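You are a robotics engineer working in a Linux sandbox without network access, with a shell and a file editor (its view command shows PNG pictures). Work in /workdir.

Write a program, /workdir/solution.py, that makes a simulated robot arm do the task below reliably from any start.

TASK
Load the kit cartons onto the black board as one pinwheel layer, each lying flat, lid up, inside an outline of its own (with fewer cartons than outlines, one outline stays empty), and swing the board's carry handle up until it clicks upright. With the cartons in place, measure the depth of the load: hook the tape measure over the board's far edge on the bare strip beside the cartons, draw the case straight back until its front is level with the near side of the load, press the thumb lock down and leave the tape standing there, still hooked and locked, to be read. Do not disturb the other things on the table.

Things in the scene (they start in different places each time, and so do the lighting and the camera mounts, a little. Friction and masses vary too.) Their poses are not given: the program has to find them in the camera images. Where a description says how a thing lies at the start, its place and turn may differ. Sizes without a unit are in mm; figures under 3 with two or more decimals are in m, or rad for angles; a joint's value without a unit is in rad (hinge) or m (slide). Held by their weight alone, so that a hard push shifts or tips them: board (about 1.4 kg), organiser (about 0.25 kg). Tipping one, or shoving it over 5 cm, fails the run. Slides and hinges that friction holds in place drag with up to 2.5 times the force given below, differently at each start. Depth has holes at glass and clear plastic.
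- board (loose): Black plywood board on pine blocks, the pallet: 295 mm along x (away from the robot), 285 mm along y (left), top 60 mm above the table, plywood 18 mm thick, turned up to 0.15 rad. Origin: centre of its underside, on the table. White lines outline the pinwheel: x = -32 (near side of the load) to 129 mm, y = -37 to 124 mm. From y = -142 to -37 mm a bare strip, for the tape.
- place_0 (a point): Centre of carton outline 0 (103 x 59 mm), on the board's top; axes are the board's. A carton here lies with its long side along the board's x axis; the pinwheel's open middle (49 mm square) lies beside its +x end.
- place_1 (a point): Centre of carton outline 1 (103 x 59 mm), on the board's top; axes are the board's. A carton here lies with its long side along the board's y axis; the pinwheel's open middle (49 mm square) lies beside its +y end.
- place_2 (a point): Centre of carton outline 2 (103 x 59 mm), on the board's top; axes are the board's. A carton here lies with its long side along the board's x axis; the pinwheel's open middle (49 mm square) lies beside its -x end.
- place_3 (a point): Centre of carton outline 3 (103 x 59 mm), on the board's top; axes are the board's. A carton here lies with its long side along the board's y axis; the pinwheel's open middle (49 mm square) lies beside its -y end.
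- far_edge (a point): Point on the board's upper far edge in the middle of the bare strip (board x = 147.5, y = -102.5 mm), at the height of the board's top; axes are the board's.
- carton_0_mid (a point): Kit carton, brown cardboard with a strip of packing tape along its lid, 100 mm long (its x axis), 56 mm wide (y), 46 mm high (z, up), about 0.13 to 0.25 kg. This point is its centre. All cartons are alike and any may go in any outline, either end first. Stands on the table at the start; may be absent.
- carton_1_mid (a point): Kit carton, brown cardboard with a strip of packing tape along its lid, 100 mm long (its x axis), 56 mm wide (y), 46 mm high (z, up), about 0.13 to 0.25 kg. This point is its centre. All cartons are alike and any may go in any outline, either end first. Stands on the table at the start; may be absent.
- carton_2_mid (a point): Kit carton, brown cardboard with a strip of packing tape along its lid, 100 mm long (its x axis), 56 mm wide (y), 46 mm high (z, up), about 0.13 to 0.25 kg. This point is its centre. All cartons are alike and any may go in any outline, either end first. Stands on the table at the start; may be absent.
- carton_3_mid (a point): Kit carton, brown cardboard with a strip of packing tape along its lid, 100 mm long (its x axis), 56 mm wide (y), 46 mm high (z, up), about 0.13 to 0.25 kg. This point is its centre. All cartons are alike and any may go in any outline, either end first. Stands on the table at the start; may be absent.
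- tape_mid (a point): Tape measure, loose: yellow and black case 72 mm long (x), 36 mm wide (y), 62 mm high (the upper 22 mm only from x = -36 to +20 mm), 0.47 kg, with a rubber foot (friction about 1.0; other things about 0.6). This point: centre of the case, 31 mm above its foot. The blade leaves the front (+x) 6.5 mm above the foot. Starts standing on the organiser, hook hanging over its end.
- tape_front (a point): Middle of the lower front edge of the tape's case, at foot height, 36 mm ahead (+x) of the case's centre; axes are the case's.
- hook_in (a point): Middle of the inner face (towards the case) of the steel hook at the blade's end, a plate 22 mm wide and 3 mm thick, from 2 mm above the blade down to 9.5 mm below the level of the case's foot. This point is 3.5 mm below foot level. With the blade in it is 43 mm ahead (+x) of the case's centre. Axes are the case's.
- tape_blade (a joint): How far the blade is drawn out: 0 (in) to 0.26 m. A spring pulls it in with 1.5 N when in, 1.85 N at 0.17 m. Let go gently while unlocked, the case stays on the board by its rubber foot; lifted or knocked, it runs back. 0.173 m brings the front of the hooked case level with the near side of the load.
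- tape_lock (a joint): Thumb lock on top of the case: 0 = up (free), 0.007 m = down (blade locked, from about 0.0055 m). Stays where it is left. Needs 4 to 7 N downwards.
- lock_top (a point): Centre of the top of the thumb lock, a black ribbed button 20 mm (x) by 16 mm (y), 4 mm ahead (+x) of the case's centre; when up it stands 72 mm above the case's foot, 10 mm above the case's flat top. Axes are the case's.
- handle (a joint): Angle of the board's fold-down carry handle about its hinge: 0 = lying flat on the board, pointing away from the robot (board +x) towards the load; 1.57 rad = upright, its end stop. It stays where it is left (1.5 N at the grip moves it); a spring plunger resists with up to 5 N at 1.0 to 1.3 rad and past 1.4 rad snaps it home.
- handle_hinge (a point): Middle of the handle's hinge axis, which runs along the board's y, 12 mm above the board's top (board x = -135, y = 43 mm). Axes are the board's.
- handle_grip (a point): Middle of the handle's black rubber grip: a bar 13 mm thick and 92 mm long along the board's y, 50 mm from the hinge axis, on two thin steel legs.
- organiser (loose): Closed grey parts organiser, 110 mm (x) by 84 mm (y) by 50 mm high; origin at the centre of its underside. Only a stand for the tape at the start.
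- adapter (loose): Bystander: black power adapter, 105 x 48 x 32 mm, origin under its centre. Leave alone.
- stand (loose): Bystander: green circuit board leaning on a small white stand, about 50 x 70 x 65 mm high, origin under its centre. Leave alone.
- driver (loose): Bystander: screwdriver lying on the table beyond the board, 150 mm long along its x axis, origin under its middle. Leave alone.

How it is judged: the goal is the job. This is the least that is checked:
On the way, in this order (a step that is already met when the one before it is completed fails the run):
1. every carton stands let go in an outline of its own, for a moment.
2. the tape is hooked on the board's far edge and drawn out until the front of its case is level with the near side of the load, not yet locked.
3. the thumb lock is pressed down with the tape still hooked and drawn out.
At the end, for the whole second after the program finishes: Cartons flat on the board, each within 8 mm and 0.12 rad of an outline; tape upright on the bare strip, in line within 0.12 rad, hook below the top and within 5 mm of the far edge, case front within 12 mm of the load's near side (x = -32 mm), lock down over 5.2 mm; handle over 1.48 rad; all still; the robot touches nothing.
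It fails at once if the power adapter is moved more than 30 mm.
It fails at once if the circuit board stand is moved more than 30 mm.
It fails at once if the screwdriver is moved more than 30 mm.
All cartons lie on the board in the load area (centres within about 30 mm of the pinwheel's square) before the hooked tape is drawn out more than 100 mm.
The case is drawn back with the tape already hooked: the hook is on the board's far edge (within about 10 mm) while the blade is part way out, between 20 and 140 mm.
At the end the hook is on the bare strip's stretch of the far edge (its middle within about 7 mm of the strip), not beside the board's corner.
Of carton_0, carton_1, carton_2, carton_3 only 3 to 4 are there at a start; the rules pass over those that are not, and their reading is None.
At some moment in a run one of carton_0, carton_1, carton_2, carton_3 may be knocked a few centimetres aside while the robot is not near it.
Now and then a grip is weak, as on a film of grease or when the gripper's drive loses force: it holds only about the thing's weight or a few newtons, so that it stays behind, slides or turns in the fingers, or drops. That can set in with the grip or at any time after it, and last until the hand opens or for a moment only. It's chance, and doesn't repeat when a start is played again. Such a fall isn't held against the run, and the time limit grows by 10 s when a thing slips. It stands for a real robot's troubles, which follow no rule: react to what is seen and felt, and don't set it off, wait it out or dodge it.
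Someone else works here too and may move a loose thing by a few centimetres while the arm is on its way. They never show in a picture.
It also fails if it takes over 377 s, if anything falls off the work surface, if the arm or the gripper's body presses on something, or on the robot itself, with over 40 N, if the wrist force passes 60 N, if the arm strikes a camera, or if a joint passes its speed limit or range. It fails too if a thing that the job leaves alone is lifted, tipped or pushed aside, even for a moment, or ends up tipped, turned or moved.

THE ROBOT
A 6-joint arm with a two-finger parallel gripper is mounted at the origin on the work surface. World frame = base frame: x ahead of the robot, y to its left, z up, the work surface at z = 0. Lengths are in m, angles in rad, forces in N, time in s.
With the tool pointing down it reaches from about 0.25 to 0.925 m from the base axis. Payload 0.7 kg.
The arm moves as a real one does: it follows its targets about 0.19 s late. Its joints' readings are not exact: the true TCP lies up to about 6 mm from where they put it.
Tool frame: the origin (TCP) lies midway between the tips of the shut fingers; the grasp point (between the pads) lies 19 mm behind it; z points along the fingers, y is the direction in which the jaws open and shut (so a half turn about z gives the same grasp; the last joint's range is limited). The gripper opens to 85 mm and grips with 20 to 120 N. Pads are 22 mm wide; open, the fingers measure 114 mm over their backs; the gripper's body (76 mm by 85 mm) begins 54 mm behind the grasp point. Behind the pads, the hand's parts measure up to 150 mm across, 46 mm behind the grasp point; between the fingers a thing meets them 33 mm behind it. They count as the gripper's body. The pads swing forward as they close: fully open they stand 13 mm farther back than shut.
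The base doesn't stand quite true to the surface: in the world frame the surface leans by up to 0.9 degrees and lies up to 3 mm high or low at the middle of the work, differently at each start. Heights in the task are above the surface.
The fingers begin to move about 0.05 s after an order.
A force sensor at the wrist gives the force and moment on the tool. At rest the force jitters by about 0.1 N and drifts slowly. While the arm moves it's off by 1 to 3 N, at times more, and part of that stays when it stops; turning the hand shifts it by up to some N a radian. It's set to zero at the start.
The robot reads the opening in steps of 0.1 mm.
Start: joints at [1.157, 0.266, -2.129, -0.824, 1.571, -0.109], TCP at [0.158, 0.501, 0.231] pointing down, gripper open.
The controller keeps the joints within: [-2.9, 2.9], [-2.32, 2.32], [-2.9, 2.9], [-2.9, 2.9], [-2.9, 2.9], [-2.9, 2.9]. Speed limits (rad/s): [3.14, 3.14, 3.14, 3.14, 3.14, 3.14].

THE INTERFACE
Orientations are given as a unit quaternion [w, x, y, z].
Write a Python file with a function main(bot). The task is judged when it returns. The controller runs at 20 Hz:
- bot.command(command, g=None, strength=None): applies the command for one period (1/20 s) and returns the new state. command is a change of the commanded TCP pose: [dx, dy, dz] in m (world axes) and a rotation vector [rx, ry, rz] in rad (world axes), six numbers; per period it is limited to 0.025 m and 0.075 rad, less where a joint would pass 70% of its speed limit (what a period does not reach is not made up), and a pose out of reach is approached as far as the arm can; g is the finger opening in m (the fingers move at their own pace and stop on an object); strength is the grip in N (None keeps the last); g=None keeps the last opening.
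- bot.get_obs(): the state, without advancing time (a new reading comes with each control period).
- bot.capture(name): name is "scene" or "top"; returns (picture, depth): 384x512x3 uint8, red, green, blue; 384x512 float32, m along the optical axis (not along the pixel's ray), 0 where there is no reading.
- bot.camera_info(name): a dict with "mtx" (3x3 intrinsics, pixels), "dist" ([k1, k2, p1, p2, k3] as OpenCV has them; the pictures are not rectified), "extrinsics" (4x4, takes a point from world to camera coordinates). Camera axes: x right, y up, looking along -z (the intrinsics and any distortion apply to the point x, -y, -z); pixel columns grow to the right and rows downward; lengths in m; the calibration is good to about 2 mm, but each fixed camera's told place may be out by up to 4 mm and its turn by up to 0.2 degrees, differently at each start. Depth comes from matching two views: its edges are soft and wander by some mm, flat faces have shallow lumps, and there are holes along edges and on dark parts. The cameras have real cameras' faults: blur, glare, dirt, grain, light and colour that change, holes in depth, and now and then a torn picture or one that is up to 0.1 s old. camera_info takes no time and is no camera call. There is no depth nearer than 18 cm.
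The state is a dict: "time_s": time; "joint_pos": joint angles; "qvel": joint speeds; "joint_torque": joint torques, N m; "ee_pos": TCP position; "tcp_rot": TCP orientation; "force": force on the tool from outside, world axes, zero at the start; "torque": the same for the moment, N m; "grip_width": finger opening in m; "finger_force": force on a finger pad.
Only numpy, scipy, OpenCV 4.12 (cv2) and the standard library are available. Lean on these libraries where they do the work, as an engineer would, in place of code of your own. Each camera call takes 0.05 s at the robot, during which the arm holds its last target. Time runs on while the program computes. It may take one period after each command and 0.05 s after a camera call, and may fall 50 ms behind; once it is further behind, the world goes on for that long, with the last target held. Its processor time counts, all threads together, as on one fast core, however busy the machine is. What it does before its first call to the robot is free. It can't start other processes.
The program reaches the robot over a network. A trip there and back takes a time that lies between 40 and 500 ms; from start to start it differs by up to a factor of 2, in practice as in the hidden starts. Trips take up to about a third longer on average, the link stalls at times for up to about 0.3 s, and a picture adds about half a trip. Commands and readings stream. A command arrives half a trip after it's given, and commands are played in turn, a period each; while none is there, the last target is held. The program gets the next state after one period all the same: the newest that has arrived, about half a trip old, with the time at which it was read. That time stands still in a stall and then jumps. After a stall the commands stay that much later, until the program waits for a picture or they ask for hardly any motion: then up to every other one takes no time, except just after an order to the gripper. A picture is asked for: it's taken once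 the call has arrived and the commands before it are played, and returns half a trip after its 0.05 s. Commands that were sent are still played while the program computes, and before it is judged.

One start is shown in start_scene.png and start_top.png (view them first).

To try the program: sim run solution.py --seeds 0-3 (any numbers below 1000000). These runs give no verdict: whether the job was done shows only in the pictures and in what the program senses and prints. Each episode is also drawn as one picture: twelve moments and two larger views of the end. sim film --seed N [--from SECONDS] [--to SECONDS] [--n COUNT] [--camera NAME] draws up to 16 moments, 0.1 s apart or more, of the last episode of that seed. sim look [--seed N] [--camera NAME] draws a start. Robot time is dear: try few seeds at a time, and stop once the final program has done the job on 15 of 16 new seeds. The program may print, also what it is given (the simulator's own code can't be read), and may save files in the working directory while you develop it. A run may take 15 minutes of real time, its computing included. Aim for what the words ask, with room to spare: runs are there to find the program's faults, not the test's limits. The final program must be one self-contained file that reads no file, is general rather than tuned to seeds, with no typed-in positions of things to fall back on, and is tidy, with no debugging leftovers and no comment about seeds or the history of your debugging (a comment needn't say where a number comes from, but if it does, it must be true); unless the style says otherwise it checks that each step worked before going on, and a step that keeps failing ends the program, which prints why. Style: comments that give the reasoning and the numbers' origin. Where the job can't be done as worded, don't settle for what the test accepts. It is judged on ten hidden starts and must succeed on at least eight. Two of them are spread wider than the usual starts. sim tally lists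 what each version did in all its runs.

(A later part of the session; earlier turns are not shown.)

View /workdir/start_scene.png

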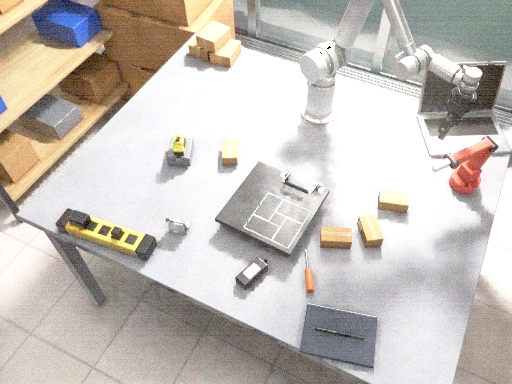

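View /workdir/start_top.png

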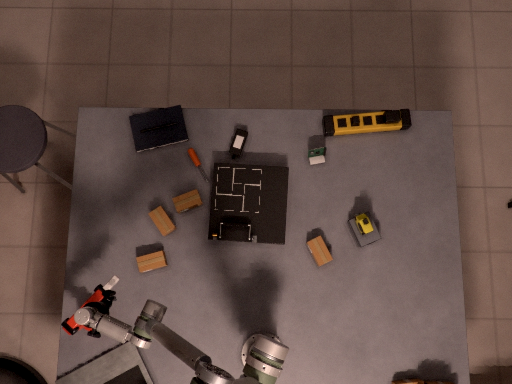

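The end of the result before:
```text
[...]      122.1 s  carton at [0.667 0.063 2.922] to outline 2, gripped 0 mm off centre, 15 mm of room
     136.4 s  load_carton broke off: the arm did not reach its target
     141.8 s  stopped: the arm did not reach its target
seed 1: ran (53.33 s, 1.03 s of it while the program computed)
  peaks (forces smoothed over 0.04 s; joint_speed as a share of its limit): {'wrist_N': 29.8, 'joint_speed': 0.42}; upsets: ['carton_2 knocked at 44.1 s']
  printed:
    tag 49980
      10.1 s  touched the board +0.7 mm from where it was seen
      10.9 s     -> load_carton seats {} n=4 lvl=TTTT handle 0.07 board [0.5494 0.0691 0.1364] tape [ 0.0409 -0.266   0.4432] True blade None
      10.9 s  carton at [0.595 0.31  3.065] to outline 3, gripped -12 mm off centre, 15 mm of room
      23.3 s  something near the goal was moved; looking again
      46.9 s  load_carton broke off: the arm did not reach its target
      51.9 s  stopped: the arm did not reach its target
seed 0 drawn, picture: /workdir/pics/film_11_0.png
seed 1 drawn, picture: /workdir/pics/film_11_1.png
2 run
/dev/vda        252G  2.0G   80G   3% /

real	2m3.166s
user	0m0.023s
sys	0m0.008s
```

```bash
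cd /workdir; cat > lg.py <<'E'
import pickle,sys,numpy as np
from scipy.spatial.transform import Rotation as R
np.set_printoptions(precision=1,suppress=True,linewidth=200,floatmode='fixed')
d=pickle.load(open(f'data/r{sys.argv[1]}.pkl','rb')); a,b,n=float(sys.argv[2]),float(sys.argv[3]),int(sys.argv[4])
L=d['log']; P=L[0][2]['ee_pos']+np.cumsum([l[0][:3] for l in L],0)
for i,(c,g,o) in enumerate(L):
    if a<=o['time_s']<=b and (i%n==0 or g is not None):
        print('%.2f'%o['time_s'],P[i]*1e3,(o['ee_pos']-P[i])*1e3,'F',o['force'],'T',o['torque']*100,'w%.1f ff%.0f qv%.3f q6 %.2f'%(o['grip_width']*1e3,o['finger_force'],abs(o['qvel']).max(),o['joint_pos'][5]),g if g is not None else '')
E
python3 lg.py 25947 11 37 5; echo; python3 lg.py 25947 125 142 8
```

View /workdir/pics/film_11_0.png

```text
11.00 [ 491.0 -107.7   62.2] [0.1 0.2 3.4] F [ 6.5 -7.8 -0.3] T [-27.6 -22.3  -8.7] w0.0 ff0 qv0.033 q6 -0.18 
11.25 [ 491.0 -107.6   59.9] [0.1 0.2 3.4] F [ 6.1 -7.9 -0.2] T [-28.4 -20.6  -8.6] w0.0 ff0 qv0.027 q6 -0.18 
11.50 [ 491.0 -107.7   61.7] [0.2 0.2 0.3] F [-2.8 -5.6 15.7] T [ 17.8 150.7  -6.8] w0.0 ff8 qv0.039 q6 -0.18 
11.75 [ 491.0 -107.9   90.2] [  0.2   0.5 -28.3] F [-9.6 -3.8 29.5] T [ 56.5 285.4  -5.8] w0.0 ff15 qv0.006 q6 -0.18 
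12.00 [ 491.1 -108.5  143.1] [ -4.4   2.6 -69.7] F [ 6.5 -8.7 -1.7] T [-29.5 -20.9  -8.4] w0.0 ff0 qv0.476 q6 -0.18 
12.25 [ 491.2 -108.8  171.7] [ -2.9   2.4 -51.3] F [ 6.3 -6.6 -0.3] T [-27.9 -20.4  -8.0] w0.0 ff0 qv0.685 q6 -0.18 
12.30 [ 491.2 -108.8  171.7] [ -2.6   2.3 -41.2] F [ 6.0 -7.6 -0.5] T [-28.3 -22.2  -9.1] w0.0 ff0 qv0.652 q6 -0.18 0.085
12.50 [ 503.7 -124.3  170.6] [-14.4  17.5 -10.6] F [ 6.3 -7.0  0.3] T [-28.2 -24.1  -9.5] w5.9 ff0 qv0.274 q6 -0.18 
12.75 [ 543.6 -173.7  167.3] [-45.4  59.6   4.1] F [ 4.7 -7.3  1.2] T [-21.1 -18.3  -8.1] w43.2 ff0 qv0.290 q6 -0.21 
13.00 [ 591.7 -233.1  163.2] [-60.9  79.7   8.0] F [ 6.4 -8.1  0.4] T [-22.5 -20.8  -7.8] w78.9 ff0 qv0.610 q6 -0.33 
13.24 [ 627.5 -277.5  160.2] [-52.3  69.5   7.4] F [ 6.0 -6.1 -1.0] T [-24.9 -20.3  -7.2] w85.0 ff0 qv0.761 q6 -0.48 
13.50 [ 634.8 -286.5  159.6] [-17.6  26.2   4.1] F [ 5.9 -5.5 -0.3] T [-22.5 -23.2  -7.5] w85.0 ff0 qv0.556 q6 -0.61 
13.75 [ 634.8 -286.5  159.6] [-1.2  4.6  1.8] F [ 6.3 -5.4  0.0] T [-20.9 -22.7  -6.5] w85.0 ff0 qv0.099 q6 -0.66 
14.00 [ 634.8 -286.5  159.6] [0.2 1.2 1.1] F [ 5.7 -5.0  0.4] T [-18.1 -19.5  -6.5] w85.0 ff0 qv0.015 q6 -0.67 
14.53 [ 634.8 -286.2  130.6] [ 0.1  0.0 29.4] F [ 5.8 -5.2  0.4] T [-19.3 -19.7  -5.3] w85.0 ff0 qv0.012 q6 -0.67 
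14.78 [ 634.7 -285.7   76.6] [ 2.7 -1.9 68.8] F [ 6.4 -5.7  2.1] T [-19.4 -21.5  -6.2] w85.0 ff0 qv0.330 q6 -0.67 
15.03 [ 634.7 -285.4   47.6] [ 1.9 -1.8 48.8] F [ 5.4 -6.1 -0.8] T [-19.4 -20.2  -5.8] w85.0 ff0 qv0.428 q6 -0.67 
15.28 [ 634.7 -285.4   47.6] [ 0.5 -1.0  8.1] F [ 6.2 -5.5 -1.1] T [-20.1 -20.8  -7.1] w85.0 ff0 qv0.167 q6 -0.67 
15.53 [ 634.7 -285.4   47.6] [ 0.3 -0.8  1.8] F [ 5.7 -5.6 -0.2] T [-21.2 -19.6  -6.5] w85.0 ff0 qv0.014 q6 -0.67 
15.77 [ 634.7 -285.4   47.6] [ 0.0 -0.7  1.1] F [ 6.3 -5.5 -0.1] T [-20.4 -20.9  -6.5] w85.0 ff0 qv0.004 q6 -0.67 
16.02 [ 634.7 -285.4   47.6] [-0.2 -0.6  0.6] F [ 6.1 -5.4 -0.1] T [-19.7 -20.9  -6.3] w85.0 ff0 qv0.003 q6 -0.67 
16.27 [ 634.6 -285.4   44.3] [-0.2 -0.6  3.8] F [ 6.1 -5.4 -0.0] T [-19.3 -20.5  -6.2] w85.0 ff0 qv0.009 q6 -0.67 
16.52 [ 634.6 -285.3   43.2] [-0.2 -0.6  2.2] F [ 6.2 -5.2 -0.1] T [-19.5 -21.2  -7.0] w85.0 ff0 qv0.016 q6 -0.67 
16.77 [ 634.6 -285.3   40.7] [ 0.1 -0.0  3.6] F [ 5.9 -5.2 -0.0] T [-20.2 -20.4  -6.9] w85.0 ff0 qv0.014 q6 -0.67 
17.02 [ 634.6 -285.3   38.3] [-0.0  0.4  3.4] F [ 6.0 -5.7  0.2] T [-19.7 -20.9  -6.7] w85.0 ff0 qv0.017 q6 -0.67 
17.27 [ 634.6 -285.3   36.7] [0.1 0.3 3.3] F [ 6.2 -5.7  0.0] T [-21.1 -21.0  -6.7] w85.0 ff0 qv0.019 q6 -0.67 
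17.52 [ 634.6 -285.3   34.4] [0.1 0.3 3.5] F [ 5.9 -5.7 -0.5] T [-21.7 -19.5  -6.3] w85.0 ff0 qv0.013 q6 -0.67 
17.77 [ 634.6 -285.2   32.4] [0.1 0.3 3.5] F [ 5.5 -5.4 -0.4] T [-19.6 -19.0  -5.8] w85.0 ff0 qv0.018 q6 -0.67 
18.02 [ 634.6 -285.2   30.4] [0.1 0.2 3.5] F [ 6.0 -5.5  0.1] T [-19.3 -21.2  -6.2] w85.0 ff0 qv0.014 q6 -0.67 
18.27 [ 634.6 -285.2   28.4] [0.1 0.3 3.4] F [ 6.0 -5.6 -0.1] T [-20.2 -20.9  -7.0] w85.0 ff0 qv0.015 q6 -0.67 
18.52 [ 634.6 -285.2   26.3] [0.0 0.2 3.4] F [ 6.1 -5.8  0.3] T [-20.2 -20.8  -6.2] w85.0 ff0 qv0.015 q6 -0.67 
18.77 [ 634.6 -285.2   24.3] [-0.0  0.3  3.5] F [ 5.8 -5.5  0.0] T [-19.5 -20.1  -6.6] w85.0 ff0 qv0.015 q6 -0.67 
19.02 [ 634.6 -285.1   22.3] [-0.1  0.3  3.4] F [ 6.1 -5.8 -0.1] T [-19.8 -21.3  -7.0] w85.0 ff0 qv0.018 q6 -0.67 
19.27 [ 634.6 -285.1   20.1] [-0.2  0.3  3.4] F [ 5.9 -5.4 -0.1] T [-19.6 -21.4  -6.6] w85.0 ff0 qv0.016 q6 -0.67 
19.52 [ 634.6 -285.1   18.0] [-0.1  0.6  3.5] F [ 6.2 -5.4  0.2] T [-19.7 -21.1  -7.1] w85.0 ff0 qv0.017 q6 -0.67 
19.77 [ 634.6 -285.1   15.9] [-0.1  0.8  3.3] F [ 6.1 -5.3  0.2] T [-18.9 -20.4  -7.2] w85.0 ff0 qv0.018 q6 -0.67 
20.02 [ 634.6 -285.0   13.6] [-0.3  0.8  3.4] F [ 6.0 -5.3  0.2] T [-19.5 -20.9  -6.9] w85.0 ff0 qv0.019 q6 -0.67 
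20.27 [ 634.6 -285.0   11.6] [-0.4  0.9  3.1] F [ 6.2 -5.7 -0.1] T [-19.8 -21.2  -6.3] w85.0 ff0 qv0.017 q6 -0.67 
20.52 [ 634.6 -285.0   11.6] [-0.2  0.8  1.0] F [ 6.3 -5.8 -0.0] T [-20.8 -22.2  -6.7] w85.0 ff0 qv0.017 q6 -0.67 0.0
20.77 [ 634.6 -285.0   11.6] [0.1 0.6 0.5] F [ 6.3 -5.5 -0.0] T [-19.5 -21.7  -6.8] w77.3 ff0 qv0.005 q6 -0.67 
21.02 [ 634.6 -285.0   11.6] [ 1.3 -0.5  1.6] F [ 3.1 -4.1  8.0] T [ 20.3  41.5 -10.3] w55.3 ff56 qv0.004 q6 -0.67 
21.27 [ 634.6 -285.1   16.9] [ 1.3 -0.4 -3.7] F [ 3.2 -3.9  8.2] T [25.0 40.8 -9.7] w55.3 ff56 qv0.002 q6 -0.67 
21.52 [ 634.6 -285.3   43.4] [  1.3  -0.1 -30.2] F [ 4.6 -4.5  7.3] T [ 9.2 13.1 -9.6] w55.3 ff56 qv0.019 q6 -0.67 
21.77 [ 634.7 -285.7   79.8] [  0.4   0.7 -51.8] F [ 6.4 -4.5 -2.5] T [-19.8 -20.9  -6.6] w55.3 ff55 qv0.232 q6 -0.67 
22.02 [ 634.8 -286.1  111.9] [  0.4   1.3 -48.8] F [ 5.6 -5.1 -1.8] T [-19.8 -21.9  -6.1] w55.3 ff55 qv0.290 q6 -0.67 
22.27 [ 634.8 -286.2  125.8] [ -0.4   1.9 -29.4] F [ 6.1 -5.2 -1.2] T [-19.7 -21.0  -6.5] w55.3 ff55 qv0.266 q6 -0.67 
22.52 [ 634.8 -286.2  125.8] [ 0.6  1.4 -4.5] F [ 6.1 -5.1 -1.7] T [-19.8 -21.8  -7.1] w55.3 ff55 qv0.109 q6 -0.67 
22.77 [ 634.8 -286.2  125.8] [ 0.3  1.2 -0.4] F [ 6.1 -5.6 -2.4] T [-20.5 -22.0  -6.6] w55.3 ff55 qv0.014 q6 -0.67 
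23.02 [ 633.0 -276.0  125.9] [ 1.8 -9.9  0.0] F [ 6.0 -5.4 -2.0] T [-20.4 -20.7  -6.1] w55.3 ff55 qv0.006 q6 -0.67 
23.27 [ 628.1 -248.3  126.2] [  6.4 -37.2   1.7] F [ 5.9 -6.5 -2.0] T [-28.7 -21.4  -5.9] w55.3 ff55 qv0.311 q6 -0.64 
23.52 [ 621.0 -207.9  126.6] [  9.4 -59.1   1.3] F [ 6.8 -5.9 -3.3] T [-27.1 -22.4  -7.1] w55.3 ff55 qv0.731 q6 -0.51 
23.77 [ 612.5 -159.2  127.1] [ 12.3 -73.3   1.2] F [ 6.5 -7.2 -0.8] T [-30.8 -21.5  -8.9] w55.3 ff55 qv1.076 q6 -0.27 
24.02 [ 603.3 -106.8  127.7] [ 14.2 -80.5   1.1] F [ 5.1 -8.8 -3.0] T [-36.0 -21.6 -10.9] w55.3 ff55 qv1.308 q6 0.04 
24.27 [594.3 -55.4 128.2] [ 15.2 -82.7   1.1] F [  6.4 -12.3  -1.6] T [-43.2 -17.6 -12.9] w55.3 ff55 qv1.426 q6 0.38 
24.52 [586.3  -9.4 128.7] [ 14.3 -74.6   1.2] F [  2.8 -15.7  -0.8] T [-46.8 -10.8 -13.9] w55.3 ff55 qv1.416 q6 0.76 
24.77 [580.0  26.4 129.1] [ 12.4 -61.5   1.4] F [  0.8 -15.4  -2.1] T [-49.7  -6.4 -13.6] w55.3 ff55 qv1.276 q6 1.11 
25.02 [576.2  47.7 129.3] [  9.3 -42.8   1.6] F [ -0.4 -16.5  -2.6] T [-53.3  -0.1 -14.2] w55.3 ff55 qv1.007 q6 1.39 
25.27 [575.6  51.4 129.4] [  4.8 -16.8   1.8] F [ -1.2 -15.9  -1.5] T [-51.9   5.1 -14.3] w55.3 ff55 qv0.585 q6 1.61 
25.52 [575.6  51.4 129.4] [ 2.3 -4.5  1.7] F [ -1.6 -15.8  -2.3] T [-52.9   6.6 -14.3] w55.3 ff55 qv0.121 q6 1.69 
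25.77 [575.6  51.4 129.4] [ 0.6 -0.9  0.9] F [ -1.8 -15.5  -1.6] T [-55.1   6.4 -14.5] w55.1 ff60 qv0.016 q6 1.70 
26.33 [575.6  51.4 129.4] [0.2 0.3 0.7] F [ -1.8 -15.7  -1.8] T [-55.6   6.2 -14.3] w55.1 ff60 qv0.002 q6 1.71 
26.57 [575.6  51.5 126.2] [0.2 0.2 3.9] F [ -1.8 -15.8  -1.8] T [-55.5   6.4 -14.0] w55.1 ff60 qv0.009 q6 1.71 
26.83 [575.6  51.5 126.2] [0.8 0.3 3.9] F [ -2.2 -15.9  -2.1] T [-55.8   6.0 -14.8] w55.1 ff60 qv0.022 q6 1.71 
26.92 [575.6  51.5 125.1] [0.5 0.3 3.8] F [ -1.9 -15.5  -2.3] T [-54.6   7.1 -14.8] w55.1 ff60 qv0.024 q6 1.71 
27.33 [575.6  51.5 123.0] [0.2 0.3 3.7] F [ -1.5 -15.3  -2.4] T [-54.5   5.6 -13.6] w55.1 ff60 qv0.012 q6 1.71 
27.58 [575.6  51.5 121.4] [0.0 0.3 3.2] F [ -1.8 -15.2  -2.0] T [-54.6   6.1 -13.9] w55.1 ff60 qv0.029 q6 1.71 
27.82 [575.6  51.5 119.4] [0.1 0.3 3.6] F [ -2.0 -15.5  -2.1] T [-54.9   6.9 -14.3] w55.1 ff60 qv0.024 q6 1.71 
28.08 [575.6  51.6 117.1] [0.1 0.2 3.4] F [ -1.7 -15.6  -2.0] T [-54.9   6.6 -13.4] w55.1 ff60 qv0.018 q6 1.71 
28.33 [575.6  51.6 115.3] [0.2 0.2 3.4] F [ -1.8 -15.3  -1.9] T [-54.2   5.3 -13.9] w55.1 ff60 qv0.026 q6 1.71 
28.58 [575.5  51.6 113.1] [0.1 0.2 3.5] F [ -1.4 -15.7  -2.4] T [-54.6   5.0 -14.2] w55.1 ff60 qv0.022 q6 1.71 
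28.83 [575.5  51.6 111.1] [0.1 0.3 3.4] F [ -1.8 -15.5  -2.3] T [-53.0   6.8 -13.6] w55.1 ff60 qv0.029 q6 1.71 
29.08 [575.5  51.7 109.2] [0.1 0.6 3.4] F [ -1.8 -15.5  -1.9] T [-55.6   6.1 -14.0] w55.1 ff60 qv0.023 q6 1.71 
29.33 [575.5  51.7 107.0] [0.1 0.5 3.5] F [ -1.7 -15.6  -1.8] T [-54.6   6.5 -14.6] w55.1 ff60 qv0.018 q6 1.71 
29.58 [575.5  51.7 105.0] [0.1 0.5 3.4] F [ -2.2 -15.3  -2.2] T [-54.6   6.7 -13.7] w55.1 ff60 qv0.020 q6 1.71 
29.83 [575.5  51.7 103.0] [0.1 0.5 3.5] F [ -1.7 -15.1  -2.2] T [-53.2   5.6 -13.7] w55.1 ff60 qv0.017 q6 1.71 
30.08 [575.5  51.7 100.9] [0.1 0.5 3.4] F [ -1.6 -15.6  -2.0] T [-54.9   5.7 -14.4] w55.1 ff60 qv0.022 q6 1.71 
30.15 [575.5  51.7 100.0] [0.1 0.5 3.8] F [ -1.9 -15.5  -1.8] T [-54.2   5.8 -14.4] w55.1 ff60 qv0.019 q6 1.71 
30.58 [575.5  51.8  97.3] [0.1 0.4 3.7] F [ -1.5 -15.8  -2.1] T [-55.3   4.9 -13.9] w55.1 ff60 qv0.010 q6 1.71 
30.83 [575.5  51.8  95.6] [0.1 0.4 3.2] F [ -1.4 -15.4  -1.8] T [-54.8   4.8 -14.8] w55.1 ff60 qv0.025 q6 1.71 
31.08 [575.5  51.8  93.6] [0.1 0.3 3.5] F [ -1.8 -15.7  -1.8] T [-55.5   5.9 -13.7] w55.1 ff60 qv0.024 q6 1.71 
31.33 [575.5  51.8  91.3] [0.1 0.3 3.5] F [ -1.6 -15.6  -1.9] T [-55.0   4.5 -13.2] w55.1 ff60 qv0.020 q6 1.71 
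31.58 [575.5  51.9  89.5] [0.1 0.3 3.4] F [ -2.0 -15.5  -2.1] T [-54.8   5.6 -13.3] w55.1 ff60 qv0.028 q6 1.71 
31.83 [575.5  51.9  87.3] [0.1 0.3 3.5] F [ -1.7 -15.2  -2.0] T [-54.9   5.4 -14.4] w55.1 ff60 qv0.021 q6 1.71 
32.08 [575.5  51.9  85.3] [0.1 0.2 3.4] F [ -1.6 -15.4  -1.9] T [-54.5   5.3 -13.6] w55.1 ff60 qv0.024 q6 1.71 
32.33 [575.5  51.9  83.3] [0.1 0.2 3.5] F [ -1.9 -15.7  -2.2] T [-54.3   6.2 -14.1] w55.1 ff60 qv0.025 q6 1.71 
32.58 [575.5  51.9  81.2] [0.1 0.2 3.4] F [ -1.8 -15.6  -2.1] T [-55.9   5.8 -14.3] w55.1 ff60 qv0.026 q6 1.71 
32.83 [575.5  52.0  79.2] [0.3 0.1 3.7] F [ -5.1 -17.3   3.3] T [-64.1  57.0  -4.0] w55.1 ff61 qv0.033 q6 1.71 
33.08 [575.5  51.9  82.6] [ 0.8  0.1 -0.1] F [-11.5 -20.5  14.8] T [-77.5 180.1  20.6] w55.1 ff62 qv0.005 q6 1.71 
33.28 [575.5  51.9  82.1] [0.9 0.1 0.3] F [-11.6 -20.3  14.6] T [-76.5 179.0  20.2] w55.1 ff62 qv0.006 q6 1.71 0.07
33.33 [575.5  51.9  82.1] [0.8 0.1 0.3] F [-11.5 -20.3  14.5] T [-76.3 178.6  20.9] w55.1 ff62 qv0.003 q6 1.71 
33.58 [575.5  51.9  82.1] [ 0.3  0.2 -0.1] F [ -1.8 -15.5   0.1] T [-54.9   6.1 -14.3] w69.4 ff0 qv0.012 q6 1.71 
33.83 [575.5  51.6 110.1] [ -0.4   0.5 -28.7] F [ -1.6 -15.5   0.0] T [-53.6   5.6 -13.7] w70.0 ff0 qv0.016 q6 1.71 
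34.08 [575.6  51.1 159.1] [ -3.3   1.0 -66.7] F [ -2.0 -15.9   0.2] T [-54.0   7.0 -13.4] w70.0 ff0 qv0.347 q6 1.71 
34.33 [574.5  50.7 178.3] [ -0.7   1.4 -42.0] F [ -1.6 -15.4  -0.9] T [-55.3   5.3 -14.0] w70.0 ff0 qv0.524 q6 1.71 
34.58 [537.9  44.3 181.3] [36.3  7.8 -9.7] F [ -1.7 -16.1   0.1] T [-53.5   3.6 -14.4] w70.0 ff0 qv0.164 q6 1.71 
34.83 [467.3  31.9 187.2] [90.4 17.9 -7.8] F [ -0.9 -14.2   0.0] T [-54.3   1.3 -14.8] w70.0 ff0 qv0.427 q6 1.65 
35.08 [385.2  17.5 194.1] [114.7  21.6  -9.2] F [  1.8 -16.9  -0.5] T [-54.3  -1.7 -13.8] w70.0 ff0 qv0.786 q6 1.49 
35.33 [314.5   5.1 200.0] [107.7  19.8  -8.0] F [  1.8 -15.6   0.8] T [-53.4  -5.2 -13.7] w70.0 ff0 qv0.950 q6 1.26 
35.58 [278.0  -1.3 203.0] [68.6 12.3 -3.3] F [  4.1 -15.9  -0.2] T [-52.0  -7.1 -14.5] w70.0 ff0 qv0.876 q6 1.02 
35.83 [276.8  -1.6 203.1] [18.4  3.6  1.0] F [  3.2 -13.4  -0.4] T [-49.2  -6.9 -13.8] w70.0 ff0 qv0.478 q6 0.84 
36.08 [276.8  -1.6 203.1] [2.5 1.0 1.3] F [  3.4 -13.5   0.3] T [-47.4 -10.5 -13.1] w70.0 ff0 qv0.060 q6 0.79 
36.33 [276.8  -1.6 203.1] [0.5 0.5 0.5] F [  3.6 -13.6  -0.2] T [-47.5 -11.6 -13.4] w70.0 ff0 qv0.008 q6 0.78 

125.33 [570.0  46.3 184.9] [-111.6  -21.0    8.6] F [ 4.8 -6.8 -0.0] T [-28.5 -22.4  -9.2] w85.0 ff0 qv0.809 q6 0.11 
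125.74 [656.7  60.6 179.5] [-70.8 -14.7   5.6] F [ 6.0 -8.0  0.0] T [-28.9 -22.4  -9.4] w85.0 ff0 qv0.786 q6 0.19 
126.13 [665.2  62.0 179.0] [-8.1 -4.3  0.8] F [ 6.7 -9.1 -0.3] T [-30.5 -25.1  -9.0] w85.0 ff0 qv0.222 q6 0.22 
126.82 [665.2  62.0 177.6] [0.0 0.3 1.9] F [ 6.4 -8.4  0.1] T [-30.0 -21.3  -9.4] w85.0 ff0 qv0.004 q6 0.22 
127.22 [665.1  62.6 121.6] [ 3.0 -0.1 50.1] F [ 7.0 -8.0  0.6] T [-28.0 -24.0  -9.1] w85.0 ff0 qv0.277 q6 0.22 
127.62 [665.1  62.7 111.0] [0.7 0.2 6.4] F [ 6.1 -7.9 -0.0] T [-29.4 -21.6  -9.6] w85.0 ff0 qv0.153 q6 0.23 
128.02 [665.1  62.7 111.0] [0.4 0.3 1.2] F [ 6.7 -8.1  0.4] T [-29.7 -22.0  -9.5] w85.0 ff0 qv0.004 q6 0.23 
128.42 [665.1  62.7 106.8] [0.2 0.3 3.2] F [ 6.7 -8.2 -0.0] T [-29.3 -22.2 -10.3] w85.0 ff0 qv0.029 q6 0.23 
128.82 [665.1  62.7 103.0] [0.1 0.2 3.3] F [ 6.3 -8.3 -0.0] T [-28.0 -22.2  -8.5] w85.0 ff0 qv0.024 q6 0.23 
129.22 [665.1  62.8  99.2] [0.1 0.2 3.5] F [ 6.8 -8.2  0.4] T [-29.4 -22.1 -10.1] w85.0 ff0 qv0.019 q6 0.23 
129.62 [665.1  62.8  95.5] [0.1 0.2 3.5] F [ 6.7 -8.0  0.1] T [-28.7 -21.9  -8.7] w85.0 ff0 qv0.020 q6 0.23 
130.02 [665.1  62.9  91.9] [0.1 0.6 3.6] F [ 6.6 -8.9 -0.3] T [-30.4 -22.8  -9.4] w85.0 ff0 qv0.019 q6 0.23 
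130.42 [665.1  62.9  88.2] [0.1 0.6 3.5] F [ 6.2 -8.3 -0.1] T [-29.4 -22.3  -9.7] w85.0 ff0 qv0.019 q6 0.23 
130.82 [665.1  62.9  84.6] [0.1 0.5 3.5] F [ 6.6 -8.4  0.1] T [-29.1 -21.6  -8.8] w85.0 ff0 qv0.021 q6 0.23 
131.22 [665.1  63.0  80.9] [0.1 0.5 3.6] F [ 6.4 -8.4 -0.0] T [-28.4 -21.9  -9.2] w85.0 ff0 qv0.018 q6 0.23 
131.62 [665.1  63.0  77.4] [0.1 0.4 3.5] F [ 6.3 -7.9 -0.2] T [-28.9 -22.1  -8.9] w85.0 ff0 qv0.018 q6 0.23 
132.01 [665.1  63.0  75.0] [0.1 0.4 2.3] F [ 6.7 -8.1  0.1] T [-29.1 -21.9  -9.2] w85.0 ff0 qv0.018 q6 0.23 
132.16 [665.1  63.0  75.0] [0.1 0.4 1.0] F [ 6.4 -8.2  0.0] T [-30.1 -22.2  -9.2] w85.0 ff0 qv0.015 q6 0.23 0.0
132.42 [665.1  63.0  75.0] [0.1 0.4 0.6] F [ 6.6 -8.4 -0.0] T [-29.7 -23.2  -8.9] w72.8 ff0 qv0.002 q6 0.23 
132.82 [665.1  63.0  76.5] [ 0.6 -0.0 -0.5] F [ 3.5 -7.7  5.7] T [-31.0  41.7 -13.7] w55.3 ff56 qv0.003 q6 0.23 
133.22 [667.9  57.0  76.9] [-2.2  6.0 -1.0] F [ 4.4 -7.7  5.5] T [-33.3  20.6 -25.1] w55.3 ff56 qv0.141 q6 0.22 
133.61 [667.9  57.0  75.2] [-2.1  5.0  0.7] F [ 3.5 -4.1  8.0] T [ 24.2  31.6 -24.7] w55.3 ff56 qv0.053 q6 0.15 
134.02 [667.9  57.0  75.2] [-2.0  4.8  0.8] F [ 3.8 -3.9  7.0] T [ 25.6  24.4 -23.5] w55.3 ff56 qv0.002 q6 0.15 
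134.42 [667.9  57.0  75.2] [-2.0  4.8  0.8] F [ 3.8 -4.0  7.0] T [ 25.1  24.5 -23.1] w55.3 ff56 qv0.005 q6 0.15 
134.82 [667.9  57.0  75.2] [-2.0  4.8  0.8] F [ 3.9 -4.1  7.1] T [ 25.2  24.2 -23.3] w55.3 ff56 qv0.003 q6 0.15 
135.22 [667.9  57.0  75.2] [-2.0  4.8  0.8] F [ 3.9 -4.0  7.0] T [ 24.9  23.9 -23.3] w55.3 ff56 qv0.004 q6 0.15 
135.62 [667.9  57.0  75.2] [-2.0  4.8  0.8] F [ 3.8 -4.0  6.9] T [ 25.0  24.0 -23.7] w55.3 ff56 qv0.003 q6 0.15 
136.02 [667.9  57.0  75.2] [-2.0  4.8  0.8] F [ 3.8 -4.0  7.0] T [ 24.8  23.6 -23.1] w55.3 ff56 qv0.002 q6 0.15 
136.42 [667.9  57.0  76.5] [-2.0  4.8 -0.6] F [ 3.9 -4.0  6.9] T [ 25.1  23.8 -23.6] w55.3 ff56 qv0.003 q6 0.15 
136.82 [668.0  56.3 141.6] [ -5.0   4.3 -63.5] F [ 6.2 -7.8 -3.5] T [-27.1 -16.1  -7.9] w55.3 ff55 qv0.301 q6 0.15 
137.22 [664.2  55.4 178.0] [  2.0   2.5 -29.8] F [ 7.8 -7.6 -2.0] T [-28.1 -23.0  -8.9] w55.3 ff55 qv0.374 q6 0.15 
137.62 [587.3  43.0 182.9] [68.1 11.3 -4.9] F [ 6.7 -8.3 -1.7] T [-27.7 -26.9  -9.0] w55.3 ff55 qv0.391 q6 0.14 
138.02 [457.4  22.1 191.3] [110.5  17.6  -6.8] F [ 5.6 -9.2 -2.6] T [-29.4 -24.1  -8.9] w55.3 ff55 qv0.838 q6 0.11 
138.41 [335.1   2.5 199.2] [105.0  16.3  -5.6] F [ 6.3 -5.0 -3.7] T [-27.8 -21.0  -8.3] w55.3 ff55 qv0.814 q6 0.06 
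138.82 [280.9  -6.3 202.7] [51.3  7.5 -0.6] F [ 6.6 -8.9 -1.8] T [-27.7 -23.1  -9.2] w55.3 ff55 qv0.390 q6 -0.03 
139.22 [280.9  -6.3 202.7] [4.3 0.5 1.6] F [ 6.1 -7.6 -1.8] T [-27.3 -18.0  -9.6] w55.3 ff55 qv0.090 q6 -0.08 
139.62 [280.9  -6.3 202.7] [0.4 0.4 0.5] F [ 6.5 -7.9 -2.5] T [-28.1 -22.2  -8.5] w55.3 ff55 qv0.006 q6 -0.09 
140.01 [280.9  -6.3 202.7] [0.1 0.4 0.5] F [ 6.3 -7.7 -2.5] T [-27.9 -21.7  -8.1] w55.3 ff55 qv0.004 q6 -0.09 
140.42 [280.9  -6.3 202.7] [0.1 0.3 0.5] F [ 6.3 -7.6 -2.6] T [-27.3 -21.6  -8.8] w55.3 ff55 qv0.003 q6 -0.09 
140.82 [280.9  -6.3 202.7] [0.1 0.3 0.5] F [ 6.3 -7.8 -2.7] T [-28.0 -21.6  -7.8] w55.3 ff55 qv0.002 q6 -0.09 
141.22 [280.9  -6.3 202.7] [0.1 0.3 0.5] F [ 6.3 -7.7 -2.6] T [-28.1 -20.9  -9.1] w55.3 ff55 qv0.003 q6 -0.09 
141.62 [280.9  -6.3 202.7] [0.1 0.3 0.5] F [ 6.3 -7.8 -2.7] T [-28.0 -21.5  -9.3] w55.3 ff55 qv0.004 q6 -0.09
```

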